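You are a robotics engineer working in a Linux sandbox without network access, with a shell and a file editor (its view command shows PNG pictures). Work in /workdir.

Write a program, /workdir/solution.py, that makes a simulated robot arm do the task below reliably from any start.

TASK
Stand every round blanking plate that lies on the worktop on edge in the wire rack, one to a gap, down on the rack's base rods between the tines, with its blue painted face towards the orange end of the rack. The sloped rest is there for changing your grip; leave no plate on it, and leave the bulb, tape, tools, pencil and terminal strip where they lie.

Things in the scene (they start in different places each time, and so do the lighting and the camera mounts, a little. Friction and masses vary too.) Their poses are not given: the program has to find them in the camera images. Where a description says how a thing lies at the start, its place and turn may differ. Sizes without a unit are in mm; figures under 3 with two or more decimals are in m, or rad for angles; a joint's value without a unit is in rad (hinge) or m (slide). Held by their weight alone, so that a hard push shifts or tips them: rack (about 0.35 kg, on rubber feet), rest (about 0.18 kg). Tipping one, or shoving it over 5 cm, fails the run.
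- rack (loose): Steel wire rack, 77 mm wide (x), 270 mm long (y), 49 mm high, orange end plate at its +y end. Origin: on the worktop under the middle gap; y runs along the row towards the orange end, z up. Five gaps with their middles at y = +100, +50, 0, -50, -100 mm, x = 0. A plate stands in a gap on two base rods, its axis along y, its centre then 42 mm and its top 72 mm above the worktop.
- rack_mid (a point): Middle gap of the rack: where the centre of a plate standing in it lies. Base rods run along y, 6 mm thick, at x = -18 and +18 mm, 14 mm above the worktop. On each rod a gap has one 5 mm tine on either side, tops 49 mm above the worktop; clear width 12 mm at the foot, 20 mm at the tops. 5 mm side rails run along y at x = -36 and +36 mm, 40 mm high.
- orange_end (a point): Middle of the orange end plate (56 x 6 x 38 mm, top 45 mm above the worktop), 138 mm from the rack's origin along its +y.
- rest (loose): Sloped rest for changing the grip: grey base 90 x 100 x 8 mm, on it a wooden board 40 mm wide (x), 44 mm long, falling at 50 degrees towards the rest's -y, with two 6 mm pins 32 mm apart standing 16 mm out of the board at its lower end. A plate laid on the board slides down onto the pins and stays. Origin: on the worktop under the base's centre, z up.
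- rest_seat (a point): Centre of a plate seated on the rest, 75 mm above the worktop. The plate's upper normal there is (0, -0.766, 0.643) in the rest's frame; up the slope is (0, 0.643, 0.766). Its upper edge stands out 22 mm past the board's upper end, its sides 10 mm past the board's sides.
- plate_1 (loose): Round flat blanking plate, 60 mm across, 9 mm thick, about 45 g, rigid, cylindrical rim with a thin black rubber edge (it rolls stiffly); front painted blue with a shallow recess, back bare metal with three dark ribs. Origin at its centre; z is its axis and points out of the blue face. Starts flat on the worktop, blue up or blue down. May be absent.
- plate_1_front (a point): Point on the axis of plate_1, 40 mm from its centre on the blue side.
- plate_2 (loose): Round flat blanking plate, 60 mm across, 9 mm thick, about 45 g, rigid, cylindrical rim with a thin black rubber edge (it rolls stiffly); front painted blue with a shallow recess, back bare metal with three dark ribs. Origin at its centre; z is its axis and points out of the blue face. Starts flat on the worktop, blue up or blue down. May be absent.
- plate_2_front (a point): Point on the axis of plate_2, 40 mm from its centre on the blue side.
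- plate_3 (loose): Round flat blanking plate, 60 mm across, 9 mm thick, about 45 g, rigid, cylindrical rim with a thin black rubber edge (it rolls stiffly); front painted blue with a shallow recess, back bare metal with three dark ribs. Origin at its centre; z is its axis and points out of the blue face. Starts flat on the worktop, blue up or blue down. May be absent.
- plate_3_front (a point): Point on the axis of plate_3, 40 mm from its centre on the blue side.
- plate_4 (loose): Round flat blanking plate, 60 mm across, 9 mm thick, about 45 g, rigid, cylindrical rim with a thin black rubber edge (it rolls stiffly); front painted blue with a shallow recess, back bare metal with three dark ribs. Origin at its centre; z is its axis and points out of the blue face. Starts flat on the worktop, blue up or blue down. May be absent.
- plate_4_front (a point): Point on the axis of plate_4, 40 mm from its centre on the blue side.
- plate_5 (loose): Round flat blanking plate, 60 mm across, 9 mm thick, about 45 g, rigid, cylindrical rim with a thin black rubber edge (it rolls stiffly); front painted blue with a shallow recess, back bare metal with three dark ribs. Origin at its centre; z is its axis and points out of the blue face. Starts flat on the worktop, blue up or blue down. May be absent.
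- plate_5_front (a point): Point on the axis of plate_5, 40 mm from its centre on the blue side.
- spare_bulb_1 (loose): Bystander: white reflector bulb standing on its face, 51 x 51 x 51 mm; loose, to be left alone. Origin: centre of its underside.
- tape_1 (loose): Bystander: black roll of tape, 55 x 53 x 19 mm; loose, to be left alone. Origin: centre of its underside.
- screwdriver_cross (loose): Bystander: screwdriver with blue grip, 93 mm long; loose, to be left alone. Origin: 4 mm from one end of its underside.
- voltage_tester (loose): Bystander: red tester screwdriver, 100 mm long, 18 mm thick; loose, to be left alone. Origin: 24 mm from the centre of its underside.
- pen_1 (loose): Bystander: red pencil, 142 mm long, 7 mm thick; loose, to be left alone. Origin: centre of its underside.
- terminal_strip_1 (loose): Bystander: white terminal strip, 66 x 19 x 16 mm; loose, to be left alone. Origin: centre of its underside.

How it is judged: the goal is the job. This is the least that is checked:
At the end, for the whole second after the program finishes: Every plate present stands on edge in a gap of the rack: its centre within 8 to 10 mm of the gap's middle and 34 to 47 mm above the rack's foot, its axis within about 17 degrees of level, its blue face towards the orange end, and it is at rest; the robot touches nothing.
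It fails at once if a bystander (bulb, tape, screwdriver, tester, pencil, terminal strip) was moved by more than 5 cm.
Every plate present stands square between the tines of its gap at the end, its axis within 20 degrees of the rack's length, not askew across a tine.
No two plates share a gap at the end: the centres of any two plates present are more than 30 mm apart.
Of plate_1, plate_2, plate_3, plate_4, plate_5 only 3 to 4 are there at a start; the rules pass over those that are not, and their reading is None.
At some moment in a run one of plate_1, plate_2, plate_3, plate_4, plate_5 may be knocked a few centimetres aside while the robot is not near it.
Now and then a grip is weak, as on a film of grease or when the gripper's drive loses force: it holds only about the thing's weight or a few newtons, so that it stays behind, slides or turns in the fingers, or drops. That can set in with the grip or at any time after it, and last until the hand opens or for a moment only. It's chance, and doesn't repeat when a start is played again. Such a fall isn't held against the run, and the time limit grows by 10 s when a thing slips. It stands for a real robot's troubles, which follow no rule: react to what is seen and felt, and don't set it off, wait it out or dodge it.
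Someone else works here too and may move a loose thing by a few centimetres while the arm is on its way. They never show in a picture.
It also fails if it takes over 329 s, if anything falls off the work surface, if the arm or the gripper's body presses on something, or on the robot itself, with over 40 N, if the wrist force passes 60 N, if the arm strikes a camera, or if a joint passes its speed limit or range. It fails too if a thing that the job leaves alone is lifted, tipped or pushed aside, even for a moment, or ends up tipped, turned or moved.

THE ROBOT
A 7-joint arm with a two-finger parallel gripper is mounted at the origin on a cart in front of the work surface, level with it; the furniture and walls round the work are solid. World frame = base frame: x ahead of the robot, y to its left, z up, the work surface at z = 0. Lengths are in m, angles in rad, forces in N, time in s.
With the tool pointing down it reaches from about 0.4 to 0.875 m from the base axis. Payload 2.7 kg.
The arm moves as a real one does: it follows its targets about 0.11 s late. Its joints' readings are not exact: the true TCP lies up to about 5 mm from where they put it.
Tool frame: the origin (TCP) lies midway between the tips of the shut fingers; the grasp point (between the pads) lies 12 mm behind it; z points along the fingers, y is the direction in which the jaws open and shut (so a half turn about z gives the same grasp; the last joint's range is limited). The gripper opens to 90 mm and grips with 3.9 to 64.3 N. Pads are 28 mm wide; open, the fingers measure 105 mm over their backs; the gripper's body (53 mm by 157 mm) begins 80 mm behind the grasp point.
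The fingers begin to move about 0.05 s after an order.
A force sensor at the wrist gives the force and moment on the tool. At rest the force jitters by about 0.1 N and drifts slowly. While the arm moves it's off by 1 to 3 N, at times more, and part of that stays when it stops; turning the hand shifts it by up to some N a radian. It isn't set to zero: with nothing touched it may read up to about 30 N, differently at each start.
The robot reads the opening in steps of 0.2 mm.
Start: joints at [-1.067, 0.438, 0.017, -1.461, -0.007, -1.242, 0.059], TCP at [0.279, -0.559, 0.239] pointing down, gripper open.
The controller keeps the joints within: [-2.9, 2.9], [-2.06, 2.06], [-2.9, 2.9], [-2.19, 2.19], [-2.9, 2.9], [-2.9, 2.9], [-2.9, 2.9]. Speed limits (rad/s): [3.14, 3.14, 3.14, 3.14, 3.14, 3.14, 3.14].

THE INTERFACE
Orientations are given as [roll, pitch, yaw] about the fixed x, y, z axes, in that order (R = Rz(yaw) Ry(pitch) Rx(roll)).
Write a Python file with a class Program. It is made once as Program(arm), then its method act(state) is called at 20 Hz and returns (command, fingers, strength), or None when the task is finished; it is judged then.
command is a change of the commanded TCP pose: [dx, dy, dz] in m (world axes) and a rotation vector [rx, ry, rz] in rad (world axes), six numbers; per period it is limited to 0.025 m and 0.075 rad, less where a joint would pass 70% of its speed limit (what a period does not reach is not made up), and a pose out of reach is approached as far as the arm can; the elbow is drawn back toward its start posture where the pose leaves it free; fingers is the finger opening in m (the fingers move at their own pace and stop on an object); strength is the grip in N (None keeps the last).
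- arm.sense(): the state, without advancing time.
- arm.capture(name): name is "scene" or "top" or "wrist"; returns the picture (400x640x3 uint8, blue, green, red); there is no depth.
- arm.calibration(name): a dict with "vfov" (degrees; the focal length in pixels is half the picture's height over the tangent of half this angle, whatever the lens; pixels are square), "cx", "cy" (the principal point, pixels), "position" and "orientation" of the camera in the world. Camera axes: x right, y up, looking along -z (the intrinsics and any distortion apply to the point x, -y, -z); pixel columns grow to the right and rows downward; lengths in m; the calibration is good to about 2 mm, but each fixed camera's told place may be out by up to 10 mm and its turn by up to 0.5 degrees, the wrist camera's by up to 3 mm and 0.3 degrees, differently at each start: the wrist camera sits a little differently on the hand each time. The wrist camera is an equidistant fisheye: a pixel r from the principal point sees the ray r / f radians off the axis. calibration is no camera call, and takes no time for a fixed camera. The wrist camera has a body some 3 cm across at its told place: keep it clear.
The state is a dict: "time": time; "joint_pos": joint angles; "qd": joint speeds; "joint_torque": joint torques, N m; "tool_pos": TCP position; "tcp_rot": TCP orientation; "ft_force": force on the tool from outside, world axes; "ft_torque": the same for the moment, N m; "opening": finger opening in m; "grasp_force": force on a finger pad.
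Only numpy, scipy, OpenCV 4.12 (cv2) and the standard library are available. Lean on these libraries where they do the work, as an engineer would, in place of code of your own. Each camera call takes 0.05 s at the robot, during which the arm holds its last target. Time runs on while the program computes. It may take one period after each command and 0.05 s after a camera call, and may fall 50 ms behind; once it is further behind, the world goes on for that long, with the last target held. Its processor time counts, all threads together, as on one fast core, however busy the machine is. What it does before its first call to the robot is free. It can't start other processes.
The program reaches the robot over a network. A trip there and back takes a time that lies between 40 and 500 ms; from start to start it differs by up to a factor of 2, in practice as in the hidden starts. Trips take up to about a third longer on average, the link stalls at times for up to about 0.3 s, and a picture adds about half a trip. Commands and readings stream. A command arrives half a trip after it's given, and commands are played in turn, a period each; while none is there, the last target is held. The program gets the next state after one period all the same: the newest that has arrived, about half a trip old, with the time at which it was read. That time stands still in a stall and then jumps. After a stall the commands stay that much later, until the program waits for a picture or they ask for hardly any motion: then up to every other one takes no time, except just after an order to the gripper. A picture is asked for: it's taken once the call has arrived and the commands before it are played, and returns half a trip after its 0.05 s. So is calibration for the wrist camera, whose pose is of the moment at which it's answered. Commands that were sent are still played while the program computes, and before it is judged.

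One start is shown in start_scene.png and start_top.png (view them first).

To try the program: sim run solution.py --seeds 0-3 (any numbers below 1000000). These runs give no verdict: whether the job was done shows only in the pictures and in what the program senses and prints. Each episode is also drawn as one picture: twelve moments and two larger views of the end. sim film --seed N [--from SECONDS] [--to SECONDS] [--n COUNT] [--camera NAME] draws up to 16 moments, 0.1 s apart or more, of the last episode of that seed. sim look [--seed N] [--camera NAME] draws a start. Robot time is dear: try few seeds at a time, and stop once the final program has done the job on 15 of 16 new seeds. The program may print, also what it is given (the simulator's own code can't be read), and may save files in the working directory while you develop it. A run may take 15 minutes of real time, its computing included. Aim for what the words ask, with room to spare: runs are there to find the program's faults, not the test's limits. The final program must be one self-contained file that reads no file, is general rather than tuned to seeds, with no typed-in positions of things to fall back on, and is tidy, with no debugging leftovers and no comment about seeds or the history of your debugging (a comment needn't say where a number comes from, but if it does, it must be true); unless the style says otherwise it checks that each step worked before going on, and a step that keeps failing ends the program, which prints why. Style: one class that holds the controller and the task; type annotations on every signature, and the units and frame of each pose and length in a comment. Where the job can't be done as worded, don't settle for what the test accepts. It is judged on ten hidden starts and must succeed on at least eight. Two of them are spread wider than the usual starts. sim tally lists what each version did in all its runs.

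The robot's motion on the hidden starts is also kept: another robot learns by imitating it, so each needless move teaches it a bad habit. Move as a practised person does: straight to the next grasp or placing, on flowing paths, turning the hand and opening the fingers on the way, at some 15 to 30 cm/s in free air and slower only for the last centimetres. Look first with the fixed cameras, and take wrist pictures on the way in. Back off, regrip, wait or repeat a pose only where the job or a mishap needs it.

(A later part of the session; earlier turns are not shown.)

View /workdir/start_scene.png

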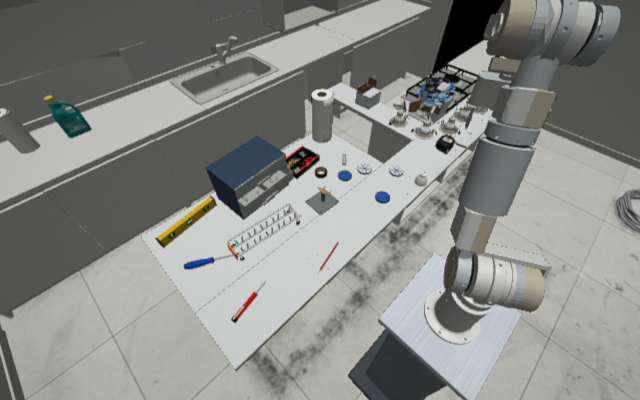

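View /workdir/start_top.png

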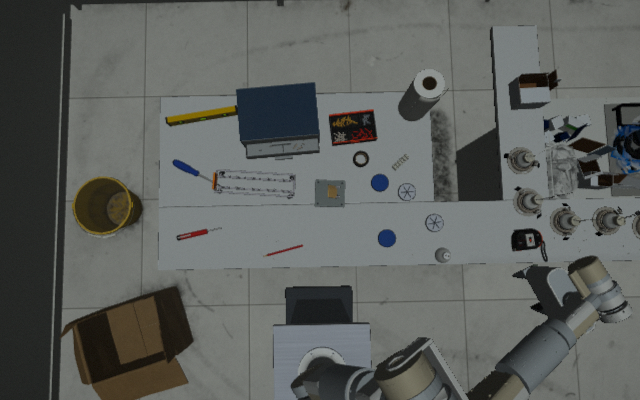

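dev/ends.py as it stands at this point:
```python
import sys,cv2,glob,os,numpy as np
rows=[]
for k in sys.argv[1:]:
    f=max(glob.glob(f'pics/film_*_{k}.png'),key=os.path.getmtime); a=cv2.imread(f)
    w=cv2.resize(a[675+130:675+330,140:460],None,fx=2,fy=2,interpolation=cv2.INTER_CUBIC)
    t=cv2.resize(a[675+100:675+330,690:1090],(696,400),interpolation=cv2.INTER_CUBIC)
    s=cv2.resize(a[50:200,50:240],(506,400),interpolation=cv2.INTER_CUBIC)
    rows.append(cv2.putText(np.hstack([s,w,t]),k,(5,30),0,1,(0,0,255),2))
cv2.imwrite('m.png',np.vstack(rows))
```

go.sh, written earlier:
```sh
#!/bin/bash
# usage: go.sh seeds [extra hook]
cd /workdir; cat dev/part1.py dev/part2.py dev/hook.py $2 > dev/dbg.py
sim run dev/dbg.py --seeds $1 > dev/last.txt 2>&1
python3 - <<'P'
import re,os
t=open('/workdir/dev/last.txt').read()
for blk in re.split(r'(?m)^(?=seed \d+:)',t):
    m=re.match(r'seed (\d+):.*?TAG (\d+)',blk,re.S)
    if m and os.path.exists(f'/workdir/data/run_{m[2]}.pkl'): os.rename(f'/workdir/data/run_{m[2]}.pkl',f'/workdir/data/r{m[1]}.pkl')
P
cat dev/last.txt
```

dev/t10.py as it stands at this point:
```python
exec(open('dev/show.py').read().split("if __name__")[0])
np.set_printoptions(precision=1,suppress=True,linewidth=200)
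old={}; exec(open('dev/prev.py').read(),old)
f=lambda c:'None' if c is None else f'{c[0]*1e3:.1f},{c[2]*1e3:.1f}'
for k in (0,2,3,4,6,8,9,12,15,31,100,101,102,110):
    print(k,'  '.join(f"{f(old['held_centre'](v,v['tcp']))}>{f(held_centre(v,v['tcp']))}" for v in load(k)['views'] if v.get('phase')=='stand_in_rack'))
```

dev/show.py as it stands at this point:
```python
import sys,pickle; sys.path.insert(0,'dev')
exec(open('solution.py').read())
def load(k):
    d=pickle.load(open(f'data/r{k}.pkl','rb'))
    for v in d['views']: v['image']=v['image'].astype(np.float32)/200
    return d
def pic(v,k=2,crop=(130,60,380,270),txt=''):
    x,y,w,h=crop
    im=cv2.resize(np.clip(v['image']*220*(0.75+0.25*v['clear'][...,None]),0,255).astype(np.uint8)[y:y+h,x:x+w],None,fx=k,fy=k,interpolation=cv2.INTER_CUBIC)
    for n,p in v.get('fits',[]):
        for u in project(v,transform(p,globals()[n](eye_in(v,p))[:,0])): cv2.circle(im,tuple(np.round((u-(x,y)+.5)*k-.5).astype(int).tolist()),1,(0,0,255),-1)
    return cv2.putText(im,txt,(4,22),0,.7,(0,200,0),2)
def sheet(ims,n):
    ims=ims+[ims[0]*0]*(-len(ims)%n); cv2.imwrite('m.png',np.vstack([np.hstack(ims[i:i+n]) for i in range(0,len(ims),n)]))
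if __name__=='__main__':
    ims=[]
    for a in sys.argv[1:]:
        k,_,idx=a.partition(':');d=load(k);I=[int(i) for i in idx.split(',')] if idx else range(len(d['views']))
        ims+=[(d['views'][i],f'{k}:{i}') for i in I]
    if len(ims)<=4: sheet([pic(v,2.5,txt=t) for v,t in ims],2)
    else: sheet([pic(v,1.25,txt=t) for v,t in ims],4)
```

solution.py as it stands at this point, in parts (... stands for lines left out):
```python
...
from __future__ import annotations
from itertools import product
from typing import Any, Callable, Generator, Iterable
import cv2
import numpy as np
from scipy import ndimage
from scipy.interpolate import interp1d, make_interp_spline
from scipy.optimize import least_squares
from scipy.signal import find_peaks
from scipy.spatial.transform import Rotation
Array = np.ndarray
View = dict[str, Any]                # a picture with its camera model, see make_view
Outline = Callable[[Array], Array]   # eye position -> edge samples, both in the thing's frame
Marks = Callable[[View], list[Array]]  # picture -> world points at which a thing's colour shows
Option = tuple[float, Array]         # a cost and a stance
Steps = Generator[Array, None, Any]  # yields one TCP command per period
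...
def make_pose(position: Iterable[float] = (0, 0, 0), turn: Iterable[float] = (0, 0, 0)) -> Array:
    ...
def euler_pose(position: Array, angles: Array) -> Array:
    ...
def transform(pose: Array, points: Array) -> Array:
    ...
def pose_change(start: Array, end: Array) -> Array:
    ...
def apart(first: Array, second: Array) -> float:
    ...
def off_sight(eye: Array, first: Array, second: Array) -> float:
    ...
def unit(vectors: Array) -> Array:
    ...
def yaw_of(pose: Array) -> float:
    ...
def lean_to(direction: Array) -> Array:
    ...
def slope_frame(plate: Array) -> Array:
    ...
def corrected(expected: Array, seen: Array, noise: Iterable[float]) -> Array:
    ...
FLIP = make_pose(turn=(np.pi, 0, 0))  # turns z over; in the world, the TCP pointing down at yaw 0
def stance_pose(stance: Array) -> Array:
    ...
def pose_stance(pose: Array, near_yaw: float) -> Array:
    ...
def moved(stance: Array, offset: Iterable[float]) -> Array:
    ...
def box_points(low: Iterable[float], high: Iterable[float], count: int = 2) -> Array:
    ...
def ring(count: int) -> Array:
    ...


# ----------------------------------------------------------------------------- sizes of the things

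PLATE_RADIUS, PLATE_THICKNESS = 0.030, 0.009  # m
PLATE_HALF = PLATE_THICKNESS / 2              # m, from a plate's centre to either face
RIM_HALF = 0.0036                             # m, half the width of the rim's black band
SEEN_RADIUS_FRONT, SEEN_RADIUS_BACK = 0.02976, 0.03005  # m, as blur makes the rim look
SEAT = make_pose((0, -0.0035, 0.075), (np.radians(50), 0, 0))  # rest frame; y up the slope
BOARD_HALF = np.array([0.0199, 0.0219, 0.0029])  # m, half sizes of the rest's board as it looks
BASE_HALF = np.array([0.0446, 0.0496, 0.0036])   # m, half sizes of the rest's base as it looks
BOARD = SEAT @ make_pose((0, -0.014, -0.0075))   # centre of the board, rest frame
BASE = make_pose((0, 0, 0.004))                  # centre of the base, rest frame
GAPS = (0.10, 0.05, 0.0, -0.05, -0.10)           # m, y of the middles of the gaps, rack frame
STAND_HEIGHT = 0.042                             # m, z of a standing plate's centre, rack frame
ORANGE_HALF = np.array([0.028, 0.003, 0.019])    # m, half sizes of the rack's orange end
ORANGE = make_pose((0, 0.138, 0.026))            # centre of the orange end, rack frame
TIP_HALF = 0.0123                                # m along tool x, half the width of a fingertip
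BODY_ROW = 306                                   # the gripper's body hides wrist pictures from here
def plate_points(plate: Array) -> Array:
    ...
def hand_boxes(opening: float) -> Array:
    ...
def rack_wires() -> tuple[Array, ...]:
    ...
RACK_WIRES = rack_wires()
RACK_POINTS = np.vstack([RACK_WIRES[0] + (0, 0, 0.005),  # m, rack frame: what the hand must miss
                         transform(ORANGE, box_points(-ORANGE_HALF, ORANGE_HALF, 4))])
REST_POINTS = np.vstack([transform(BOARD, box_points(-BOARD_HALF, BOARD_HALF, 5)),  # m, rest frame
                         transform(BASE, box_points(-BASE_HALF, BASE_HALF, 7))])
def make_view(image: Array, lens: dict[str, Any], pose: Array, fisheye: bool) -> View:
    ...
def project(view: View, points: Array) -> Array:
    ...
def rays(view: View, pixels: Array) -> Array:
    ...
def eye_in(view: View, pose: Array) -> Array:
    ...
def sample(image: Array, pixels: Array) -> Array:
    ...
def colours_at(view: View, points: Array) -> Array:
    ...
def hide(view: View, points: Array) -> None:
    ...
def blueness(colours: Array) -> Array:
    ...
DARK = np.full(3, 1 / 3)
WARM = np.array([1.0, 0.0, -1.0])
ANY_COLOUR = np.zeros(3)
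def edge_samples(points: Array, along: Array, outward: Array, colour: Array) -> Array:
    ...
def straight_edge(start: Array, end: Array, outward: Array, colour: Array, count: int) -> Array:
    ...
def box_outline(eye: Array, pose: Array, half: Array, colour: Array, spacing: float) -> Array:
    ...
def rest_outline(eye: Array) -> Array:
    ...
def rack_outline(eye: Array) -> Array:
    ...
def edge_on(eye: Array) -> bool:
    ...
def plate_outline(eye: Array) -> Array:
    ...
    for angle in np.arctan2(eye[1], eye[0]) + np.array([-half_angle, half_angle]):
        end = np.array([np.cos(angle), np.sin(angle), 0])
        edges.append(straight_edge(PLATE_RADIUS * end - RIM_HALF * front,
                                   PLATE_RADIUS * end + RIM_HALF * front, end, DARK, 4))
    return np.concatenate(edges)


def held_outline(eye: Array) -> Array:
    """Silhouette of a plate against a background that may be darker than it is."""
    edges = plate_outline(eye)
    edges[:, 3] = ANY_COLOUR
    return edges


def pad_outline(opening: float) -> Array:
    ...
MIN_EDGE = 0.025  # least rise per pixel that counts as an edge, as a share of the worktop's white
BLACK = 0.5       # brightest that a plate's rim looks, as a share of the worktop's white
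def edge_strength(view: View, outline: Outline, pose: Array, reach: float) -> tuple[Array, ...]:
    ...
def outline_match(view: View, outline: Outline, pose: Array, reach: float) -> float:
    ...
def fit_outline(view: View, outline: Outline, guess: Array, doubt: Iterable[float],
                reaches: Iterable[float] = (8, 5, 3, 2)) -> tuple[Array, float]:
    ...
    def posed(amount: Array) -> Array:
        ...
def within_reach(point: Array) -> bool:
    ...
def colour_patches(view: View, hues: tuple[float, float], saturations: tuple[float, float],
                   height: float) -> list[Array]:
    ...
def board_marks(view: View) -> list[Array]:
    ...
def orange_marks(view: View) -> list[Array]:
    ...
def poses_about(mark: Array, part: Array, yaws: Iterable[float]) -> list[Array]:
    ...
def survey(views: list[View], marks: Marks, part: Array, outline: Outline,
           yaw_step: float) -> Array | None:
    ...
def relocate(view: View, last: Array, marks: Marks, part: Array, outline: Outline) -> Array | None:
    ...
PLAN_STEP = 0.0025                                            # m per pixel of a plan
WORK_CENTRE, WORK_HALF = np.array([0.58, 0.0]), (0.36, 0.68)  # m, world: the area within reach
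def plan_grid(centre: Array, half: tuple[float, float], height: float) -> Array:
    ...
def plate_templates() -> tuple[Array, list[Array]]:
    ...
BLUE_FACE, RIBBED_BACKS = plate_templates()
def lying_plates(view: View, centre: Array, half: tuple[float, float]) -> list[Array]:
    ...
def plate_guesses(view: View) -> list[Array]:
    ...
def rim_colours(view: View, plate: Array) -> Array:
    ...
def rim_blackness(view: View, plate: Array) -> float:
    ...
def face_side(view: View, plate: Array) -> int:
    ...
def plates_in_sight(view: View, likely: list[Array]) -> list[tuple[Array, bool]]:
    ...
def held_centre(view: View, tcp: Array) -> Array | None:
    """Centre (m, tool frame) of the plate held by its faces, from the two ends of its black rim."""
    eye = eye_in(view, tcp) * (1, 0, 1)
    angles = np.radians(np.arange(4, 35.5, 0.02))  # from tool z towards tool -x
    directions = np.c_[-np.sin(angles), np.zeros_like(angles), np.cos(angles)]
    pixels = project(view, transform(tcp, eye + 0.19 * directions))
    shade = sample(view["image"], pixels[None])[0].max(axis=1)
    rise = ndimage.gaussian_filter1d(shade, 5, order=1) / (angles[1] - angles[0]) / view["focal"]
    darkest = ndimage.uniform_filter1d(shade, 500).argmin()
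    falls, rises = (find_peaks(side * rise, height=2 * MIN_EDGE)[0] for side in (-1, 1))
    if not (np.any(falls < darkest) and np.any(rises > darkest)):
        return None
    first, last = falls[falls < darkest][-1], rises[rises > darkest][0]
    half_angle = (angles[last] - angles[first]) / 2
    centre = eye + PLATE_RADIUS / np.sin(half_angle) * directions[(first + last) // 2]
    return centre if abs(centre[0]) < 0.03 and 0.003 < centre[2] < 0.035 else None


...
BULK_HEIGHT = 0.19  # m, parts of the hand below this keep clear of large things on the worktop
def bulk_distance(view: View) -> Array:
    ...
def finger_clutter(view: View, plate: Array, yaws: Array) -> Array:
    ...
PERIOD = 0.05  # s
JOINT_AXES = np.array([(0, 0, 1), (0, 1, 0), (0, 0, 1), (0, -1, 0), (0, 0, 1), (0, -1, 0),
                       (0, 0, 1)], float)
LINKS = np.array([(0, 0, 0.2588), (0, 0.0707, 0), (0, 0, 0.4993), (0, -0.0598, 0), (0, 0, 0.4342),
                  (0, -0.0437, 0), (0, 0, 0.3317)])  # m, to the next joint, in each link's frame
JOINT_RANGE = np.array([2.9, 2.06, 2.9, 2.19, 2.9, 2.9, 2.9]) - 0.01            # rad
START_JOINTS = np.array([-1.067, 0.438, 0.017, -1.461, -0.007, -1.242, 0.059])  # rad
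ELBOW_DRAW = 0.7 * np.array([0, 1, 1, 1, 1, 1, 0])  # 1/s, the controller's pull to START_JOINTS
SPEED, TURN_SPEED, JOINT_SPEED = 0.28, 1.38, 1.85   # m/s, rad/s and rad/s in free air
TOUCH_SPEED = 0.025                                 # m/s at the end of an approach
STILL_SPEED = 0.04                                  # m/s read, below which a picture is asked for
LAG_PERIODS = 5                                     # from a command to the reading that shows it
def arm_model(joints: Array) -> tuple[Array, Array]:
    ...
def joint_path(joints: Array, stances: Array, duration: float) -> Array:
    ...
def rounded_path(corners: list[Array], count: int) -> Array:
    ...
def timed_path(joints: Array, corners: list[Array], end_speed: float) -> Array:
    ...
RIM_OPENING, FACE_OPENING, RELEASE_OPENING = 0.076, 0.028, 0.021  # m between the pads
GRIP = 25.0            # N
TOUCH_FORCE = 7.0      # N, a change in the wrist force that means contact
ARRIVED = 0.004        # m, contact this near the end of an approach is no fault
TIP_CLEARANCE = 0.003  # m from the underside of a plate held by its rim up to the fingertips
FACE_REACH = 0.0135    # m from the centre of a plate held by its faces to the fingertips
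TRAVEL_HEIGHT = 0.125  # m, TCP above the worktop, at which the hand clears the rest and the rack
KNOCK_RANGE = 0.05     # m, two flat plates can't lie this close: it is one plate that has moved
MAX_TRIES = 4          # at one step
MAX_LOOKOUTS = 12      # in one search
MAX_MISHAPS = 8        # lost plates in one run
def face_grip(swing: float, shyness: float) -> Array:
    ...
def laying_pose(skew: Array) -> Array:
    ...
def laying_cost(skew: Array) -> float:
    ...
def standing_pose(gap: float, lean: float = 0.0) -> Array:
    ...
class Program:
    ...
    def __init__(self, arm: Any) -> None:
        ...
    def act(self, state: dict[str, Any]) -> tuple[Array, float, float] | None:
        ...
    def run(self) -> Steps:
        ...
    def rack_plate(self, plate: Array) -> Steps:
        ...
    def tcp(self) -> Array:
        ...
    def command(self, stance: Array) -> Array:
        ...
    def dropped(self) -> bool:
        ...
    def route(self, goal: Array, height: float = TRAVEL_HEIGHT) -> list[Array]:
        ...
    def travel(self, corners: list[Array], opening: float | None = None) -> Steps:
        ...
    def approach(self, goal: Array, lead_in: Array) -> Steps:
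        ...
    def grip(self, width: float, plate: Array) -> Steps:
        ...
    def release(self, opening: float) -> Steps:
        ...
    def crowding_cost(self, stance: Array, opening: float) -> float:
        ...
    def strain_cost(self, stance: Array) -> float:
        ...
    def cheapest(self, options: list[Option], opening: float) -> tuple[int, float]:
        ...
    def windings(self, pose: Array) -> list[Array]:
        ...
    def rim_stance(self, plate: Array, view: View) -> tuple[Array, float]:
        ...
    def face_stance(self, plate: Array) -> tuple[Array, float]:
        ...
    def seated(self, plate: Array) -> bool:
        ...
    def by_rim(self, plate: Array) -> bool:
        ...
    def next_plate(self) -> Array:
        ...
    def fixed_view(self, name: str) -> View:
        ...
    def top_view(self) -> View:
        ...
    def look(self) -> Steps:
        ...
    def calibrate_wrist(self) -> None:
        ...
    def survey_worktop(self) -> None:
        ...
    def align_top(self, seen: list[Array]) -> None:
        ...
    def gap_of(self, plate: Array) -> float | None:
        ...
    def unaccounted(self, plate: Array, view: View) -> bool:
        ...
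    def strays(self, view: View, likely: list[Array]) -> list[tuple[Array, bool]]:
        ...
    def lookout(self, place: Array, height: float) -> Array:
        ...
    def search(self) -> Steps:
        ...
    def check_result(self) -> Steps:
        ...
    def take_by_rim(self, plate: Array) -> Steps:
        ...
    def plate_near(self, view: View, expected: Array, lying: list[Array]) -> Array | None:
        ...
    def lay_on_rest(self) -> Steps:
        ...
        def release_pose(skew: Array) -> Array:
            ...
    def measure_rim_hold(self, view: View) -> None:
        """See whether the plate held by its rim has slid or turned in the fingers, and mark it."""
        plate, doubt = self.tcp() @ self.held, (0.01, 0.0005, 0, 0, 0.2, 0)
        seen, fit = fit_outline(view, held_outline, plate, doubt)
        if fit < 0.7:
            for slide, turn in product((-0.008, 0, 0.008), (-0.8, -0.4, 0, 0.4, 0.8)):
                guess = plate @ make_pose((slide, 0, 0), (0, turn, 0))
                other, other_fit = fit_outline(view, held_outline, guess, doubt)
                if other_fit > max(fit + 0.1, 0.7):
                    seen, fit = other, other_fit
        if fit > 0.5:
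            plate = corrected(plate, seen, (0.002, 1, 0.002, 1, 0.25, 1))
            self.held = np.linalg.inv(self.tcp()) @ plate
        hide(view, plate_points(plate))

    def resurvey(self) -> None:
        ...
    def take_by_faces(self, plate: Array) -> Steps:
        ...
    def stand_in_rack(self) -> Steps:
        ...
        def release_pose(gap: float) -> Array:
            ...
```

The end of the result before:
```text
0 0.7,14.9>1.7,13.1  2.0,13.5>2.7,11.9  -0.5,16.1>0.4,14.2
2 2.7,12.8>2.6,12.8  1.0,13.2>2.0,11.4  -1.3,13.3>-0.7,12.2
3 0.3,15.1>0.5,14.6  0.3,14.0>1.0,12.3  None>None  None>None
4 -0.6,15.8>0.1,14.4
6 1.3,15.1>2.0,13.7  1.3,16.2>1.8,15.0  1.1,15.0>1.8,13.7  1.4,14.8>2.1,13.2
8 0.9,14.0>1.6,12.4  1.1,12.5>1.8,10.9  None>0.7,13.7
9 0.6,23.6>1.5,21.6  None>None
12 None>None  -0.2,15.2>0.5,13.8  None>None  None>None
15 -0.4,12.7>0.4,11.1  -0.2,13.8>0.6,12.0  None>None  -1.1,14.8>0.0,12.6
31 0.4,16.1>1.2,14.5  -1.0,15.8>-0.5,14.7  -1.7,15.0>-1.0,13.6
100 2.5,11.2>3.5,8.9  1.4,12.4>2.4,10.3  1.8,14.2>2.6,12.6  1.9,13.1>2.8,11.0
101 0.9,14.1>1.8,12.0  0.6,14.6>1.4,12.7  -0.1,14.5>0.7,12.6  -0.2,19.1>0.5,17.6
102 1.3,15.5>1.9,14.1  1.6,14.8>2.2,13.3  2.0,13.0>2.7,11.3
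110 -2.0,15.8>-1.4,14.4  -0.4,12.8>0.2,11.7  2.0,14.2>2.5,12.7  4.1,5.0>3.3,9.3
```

```bash
cd /workdir && python3 - <<'E'
s=open('solution.py').read()
def rep(a,b):
    global s
    assert s.count(a)==1,a
    s=s.replace(a,b)
rep("""SEEN_RADIUS_FRONT, SEEN_RADIUS_BACK = 0.02976, 0.03005  # m, as blur makes the rim look
""","""SEEN_RADIUS_FRONT, SEEN_RADIUS_BACK = 0.02976, 0.03005  # m, as blur makes the rim look
SEEN_RADIUS_HELD = 0.03025                              # m, the same for a plate held edge on
""")
rep("eye + PLATE_RADIUS / np.sin(half_angle)","eye + SEEN_RADIUS_HELD / np.sin(half_angle)")
open('solution.py','w').write(s)
E
python3 dev/t10.py | tail -4; awk 'length>100{print FNR": "$0}' solution.py; sim run solution.py --seeds 112-115 | grep -v drawn; python3 dev/ends.py 112 113 114 115
```

View /workdir/m.png

```text
100 2.5,11.2>2.8,10.5  1.4,12.4>1.7,11.9  1.8,14.2>1.9,14.2  1.9,13.1>2.2,12.6
101 0.9,14.1>1.1,13.6  0.6,14.6>0.7,14.3  -0.1,14.5>-0.0,14.3  -0.2,19.1>-0.2,19.3
102 1.3,15.5>1.3,15.7  1.6,14.8>1.5,15.0  2.0,13.0>2.0,12.9
110 -2.0,15.8>-2.1,16.0  -0.4,12.8>-0.5,13.3  2.0,14.2>1.8,14.3  4.1,5.0>2.6,10.9
seed 112: ran (51.42 s, 0.68 s of it while the program computed)
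  peaks (forces smoothed over 0.04 s; joint_speed as a share of its limit): {'wrist_N': 5.34, 'joint_speed': 0.48}
  printed:
    3 plates stand in the rack.
seed 113: ran (68.76 s, 0.48 s of it while the program computed)
  peaks (forces smoothed over 0.04 s; joint_speed as a share of its limit): {'wrist_N': 10.32, 'joint_speed': 0.41}
  printed:
    4 plates stand in the rack.
seed 114: ran (63.96 s, 0.82 s of it while the program computed)
  peaks (forces smoothed over 0.04 s; joint_speed as a share of its limit): {'wrist_N': 16.66, 'joint_speed': 0.55}; upsets: ['plate_1 knocked at 18.6 s']
  printed:
    29.2 s: a plate is not where it should be.
    3 plates stand in the rack.
seed 115: ran (70.79 s, 0.57 s of it while the program computed)
  peaks (forces smoothed over 0.04 s; joint_speed as a share of its limit): {'wrist_N': 10.45, 'joint_speed': 0.43}; upsets: ['plate_1 knocked at 53.0 s']
  printed:
    4 plates stand in the rack.
4 run
```

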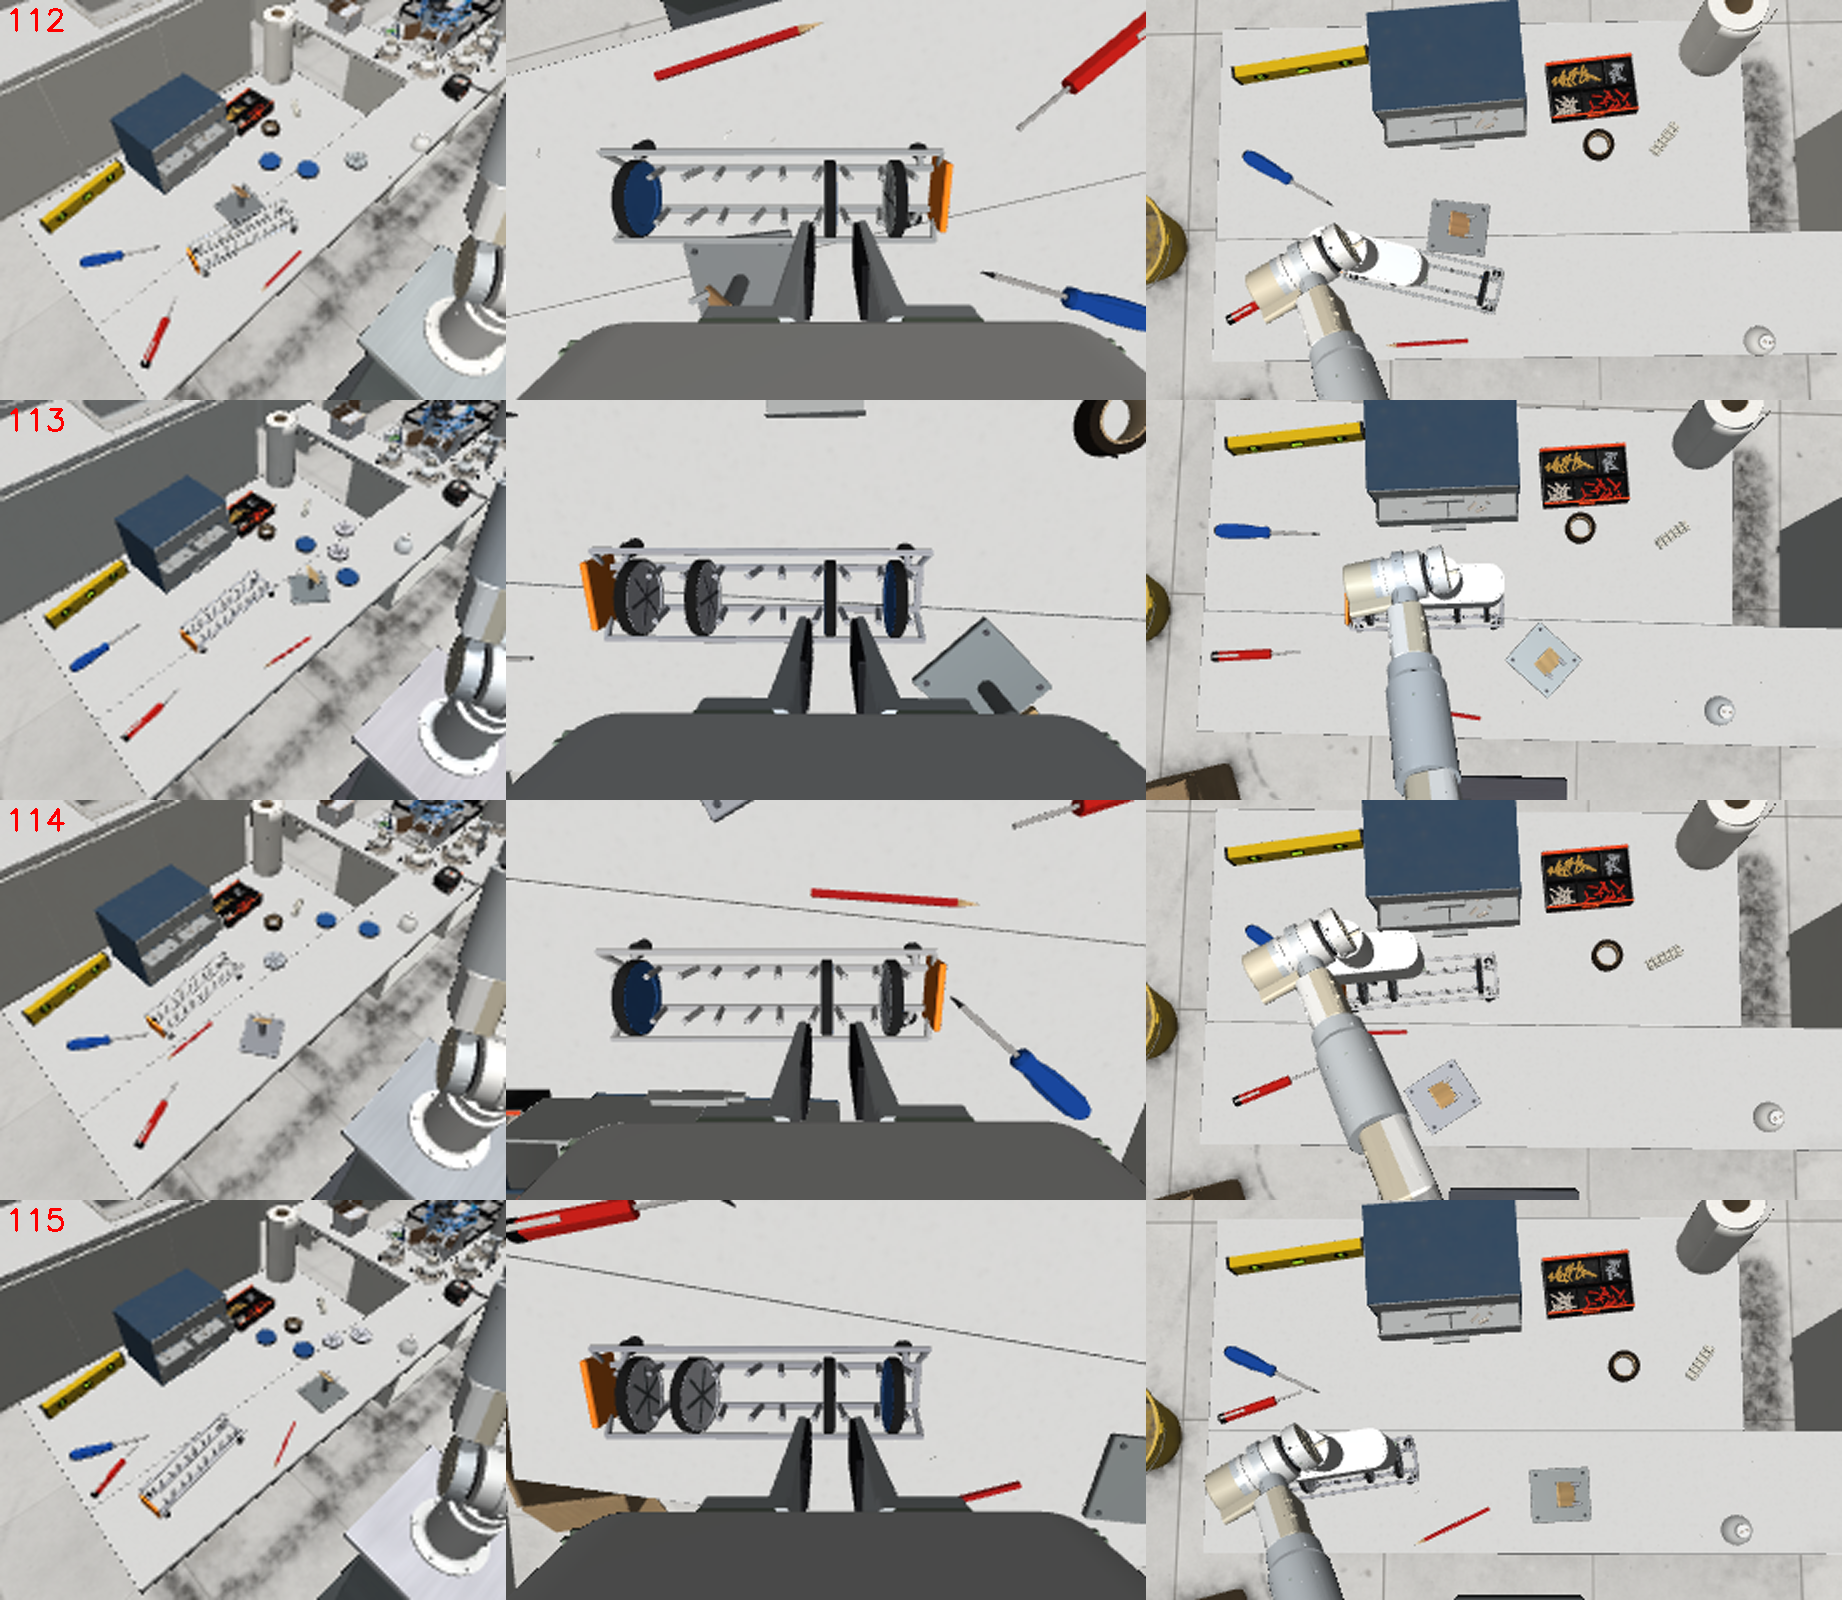

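```bash
cd /workdir && python3 - <<'E'
exec(open('dev/show.py').read().split("if __name__")[0])
np.set_printoptions(precision=1,suppress=True,linewidth=200)
for k in (0,12,15,100,101,110):
    v=load(k)['views'][-1]; v['clear'][:BODY_ROW]=1; out=[]
    for g in sorted(v['filled']):
        p,f=max((fit_outline(v,plate_outline,v['rack']@standing_pose(g,l),(.002,.002,.002,.08,.05,0)) for l in(-.2,0,.2)),key=lambda r:r[1]+rim_blackness(v,r[0]))
        l=np.linalg.inv(v['rack'])@p
        out.append(f"{(l[:3,3]-(0,g,0))*1e3} lean {np.degrees(np.arcsin(l[2,2])):.0f} yaw {np.degrees(np.arcsin(l[0,2])):.0f} f{f:.1f}")
    print(k,*out,sep=' | ')
E
sim film --seed 114 --from 25 --to 32.5 --n 16 --camera wrist
```

View /workdir/pics/part_7_114.png

```text
0 | [ 0.7 -0.4 43.8] lean 2 yaw 1 f0.6 | [-0.3 -1.1 38.3] lean -1 yaw -0 f0.9 | [-0.3 -0.1 38.1] lean -0 yaw 0 f0.9
12 | [-0.2  2.9 42.4] lean 1 yaw 0 f0.7 | [ 0.1  3.7 38.4] lean -1 yaw 0 f1.0 | [ 0.2  4.2 38.3] lean -1 yaw 1 f0.9 | [ 0.   1.8 41.8] lean -0 yaw 2 f0.7
15 | [-0.5 -6.1 41. ] lean 12 yaw -0 f0.9 | [-0.5  2.2 42.8] lean -17 yaw -0 f0.6 | [ 0.2 -0.1 43.9] lean -1 yaw -1 f0.6
100 | [-0.2 -0.8 42.1] lean 1 yaw -0 f0.9 | [-1.  -1.8 47.1] lean -2 yaw 1 f0.8 | [-0.4 -2.  43.8] lean -0 yaw 1 f0.6 | [ 0.8  0.4 39.3] lean -1 yaw 0 f0.8
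101 | [ 0.5 -5.8 42.1] lean 13 yaw 0 f1.0 | [-0.  -1.7 44.9] lean -0 yaw -0 f0.9 | [ 0.4 -2.8 43.6] lean -1 yaw 0 f0.6 | [ 1.6 -0.3 39.3] lean -1 yaw 0 f0.8
110 | [ 0.2 -0.4 39.4] lean 1 yaw -1 f0.9 | [-0.5 -2.2 41.3] lean -3 yaw 0 f0.6 | [-0.5 -2.1 43.9] lean -2 yaw 0 f0.7 | [ 0.3  6.6 38.5] lean -12 yaw 0 f0.8
picture: /workdir/pics/part_7_114.png
```

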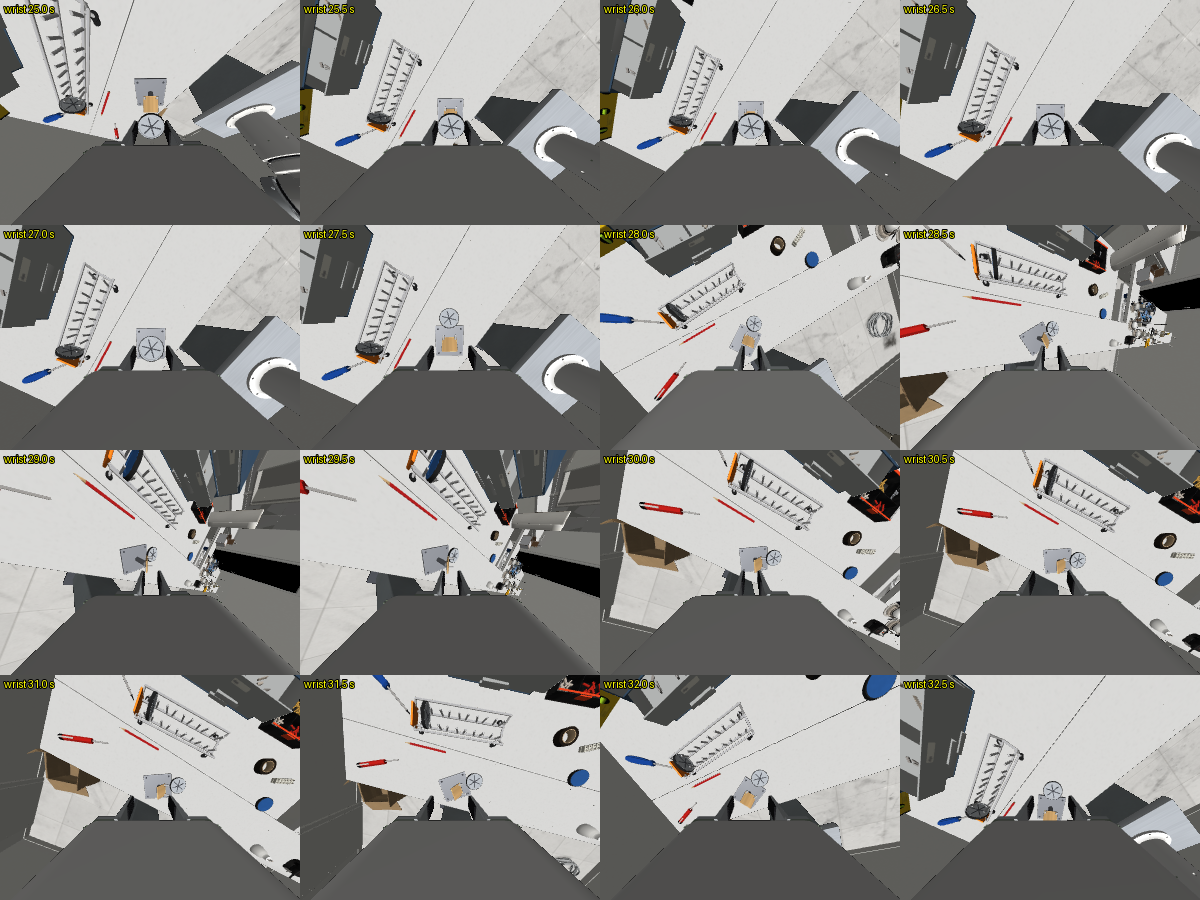

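```bash
cd /workdir && cat > dev/stop2.py <<'E'
_B5=Program
class Program(_B5):
    def measure_rim_hold(s,v):
        v['held']=s.held.copy(); v['clear0']=v['clear'].copy(); super().measure_rim_hold(v)
        print('      hold change',pose_change(v['held'],s.held)*1e3)
    def take_by_faces(s,p):
        if s.state['time']>22: raise RuntimeError('dev stop')
        return (yield from super().take_by_faces(p))
E
dev/go.sh 114 dev/stop2.py; cat > dev/t11.py <<'E'
exec(open('dev/show.py').read().split("if __name__")[0])
np.set_printoptions(precision=2,suppress=True,linewidth=200)
ims=[]
for v in load(114)['views']:
    if 'held' in v:
        v['clear']=v['clear0']; plate=v['tcp']@v['held']; doubt=(0.01, 0.0005, 0, 0, 0.2, 0)
        for slide,turn in [(0,0),*product((-0.008, 0, 0.008), (-0.8, -0.4, 0, 0.4, 0.8))]:
            p,f=fit_outline(v,held_outline,plate@make_pose((slide,0,0),(0,turn,0)),doubt); c=pose_change(np.eye(4),np.linalg.inv(plate)@p)
            print(slide,turn,round(f,2),round(c[0]*1e3,1),round(c[4],2),rim_blackness(v,p),rim_colours(v,p).max(axis=1).mean().round(2))
        v['fits']=[('held_outline',plate)]; ims.append(pic(v,5,(250,180,140,130)))
sheet(ims,2)
E
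python3 dev/t11.py
```

View /workdir/m.png

```text
seed 114: ran (28.38 s, 0.57 s of it while the program computed)
  peaks (forces smoothed over 0.04 s; joint_speed as a share of its limit): {'wrist_N': 6.51, 'joint_speed': 0.52}; upsets: ['plate_1 knocked at 18.8 s']
  printed:
    TAG 35490
          hold change [-0.   0.  -0.  -0.   3.3  0. ]
          rest [424.5 123.5   0.1] yaw 34.0 moved 7.3
          rack [616.7 156.4  -1.5] yaw 6.0 moved 8.2
          hold change [  -0.1    0.     6.9    0.  -936.5    0. ]
          hold change [-0.2  0.  -0.3 -0.  -0.4  0. ]
          rest [425.9 120.7   6.8] yaw 33.8 moved 8.1
    Stopped at 27.0 s: dev stop.
seed 114 drawn, picture: /workdir/pics/film_80_114.png
1 run
0 0 0.92 0.4 0.06 1.0 0.07
-0.008 -0.8 0.4 -5.8 -1.27 0.0 0.61
-0.008 -0.4 0.45 -4.7 -0.41 0.5714285714285714 0.47
-0.008 0 0.34 -12.6 -0.28 0.38461538461538464 0.58
-0.008 0.4 0.45 -1.7 0.33 1.0 0.11
-0.008 0.8 0.34 0.2 0.53 0.0 0.56
0 -0.8 0.73 -1.0 -1.07 0.0 0.63
0 -0.4 0.26 -1.2 1.67 0.0 0.62
0 0 0.92 0.4 0.06 1.0 0.07
0 0.4 0.43 -0.8 0.44 0.0 0.54
0 0.8 0.16 2.0 0.59 0.0 0.63
0.008 -0.8 0.61 2.3 -1.02 0.0 0.6
0.008 -0.4 0.1 5.0 -2.44 0.0 0.64
0.008 0 0.71 2.9 0.2 0.0 0.57
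0.008 0.4 0.75 1.7 0.22 0.0 0.56
0.008 0.8 0.27 -0.1 0.64 0.0 0.63
0 0 0.65 -1.3 0.2 0.0 0.89
-0.008 -0.8 0.84 -0.8 -1.0 0.0 0.86
-0.008 -0.4 0.56 -3.1 0.1 0.0 0.91
-0.008 0 0.65 -1.3 0.2 0.0 0.89
-0.008 0.4 0.51 -0.6 0.26 0.0 0.93
-0.008 0.8 0.32 -11.4 0.68 0.15384615384615385 0.8
0 -0.8 0.52 3.4 -1.15 0.0 0.85
0 -0.4 0.71 -1.0 -2.96 0.0 0.86
0 0 0.65 -1.3 0.2 0.0 0.89
0 0.4 0.52 -0.7 0.26 0.0 0.88
0 0.8 0.29 -3.4 0.83 0.07692307692307693 0.8
0.008 -0.8 0.62 5.8 -0.98 0.0 0.82
0.008 -0.4 0.3 12.9 -1.51 0.16666666666666666 0.84
0.008 0 0.44 6.4 -0.08 0.8461538461538461 0.47
0.008 0.4 0.36 4.9 0.42 1.0 0.23
0.008 0.8 0.29 5.9 0.71 0.07692307692307693 0.85
0 0 0.82 -1.3 -0.03 0.0 0.73
-0.008 -0.8 0.15 -8.9 -0.72 0.0 0.9
-0.008 -0.4 0.27 -7.0 -0.5 0.0 0.87
-0.008 0 0.84 -1.3 -0.03 0.0 0.73
-0.008 0.4 0.8 -2.4 -0.06 0.0 0.76
-0.008 0.8 0.69 -5.9 1.12 0.0 0.89
0 -0.8 0.0 -0.0 -0.8 0.23076923076923078 0.79
0 -0.4 0.7 -0.3 -0.09 0.0 0.91
0 0 0.82 -1.3 -0.03 0.0 0.73
0 0.4 0.88 -0.0 0.24 0.0 0.66
0 0.8 0.77 -1.1 0.78 1.0 0.22
0.008 -0.8 0.2 1.7 -0.85 0.23076923076923078 0.8
0.008 -0.4 0.36 5.1 -0.34 0.15384615384615385 0.83
0.008 0 0.86 1.0 0.14 0.0 0.89
0.008 0.4 0.33 3.5 1.46 0.0 0.85
0.008 0.8 0.29 5.3 1.56 0.0 0.91
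```

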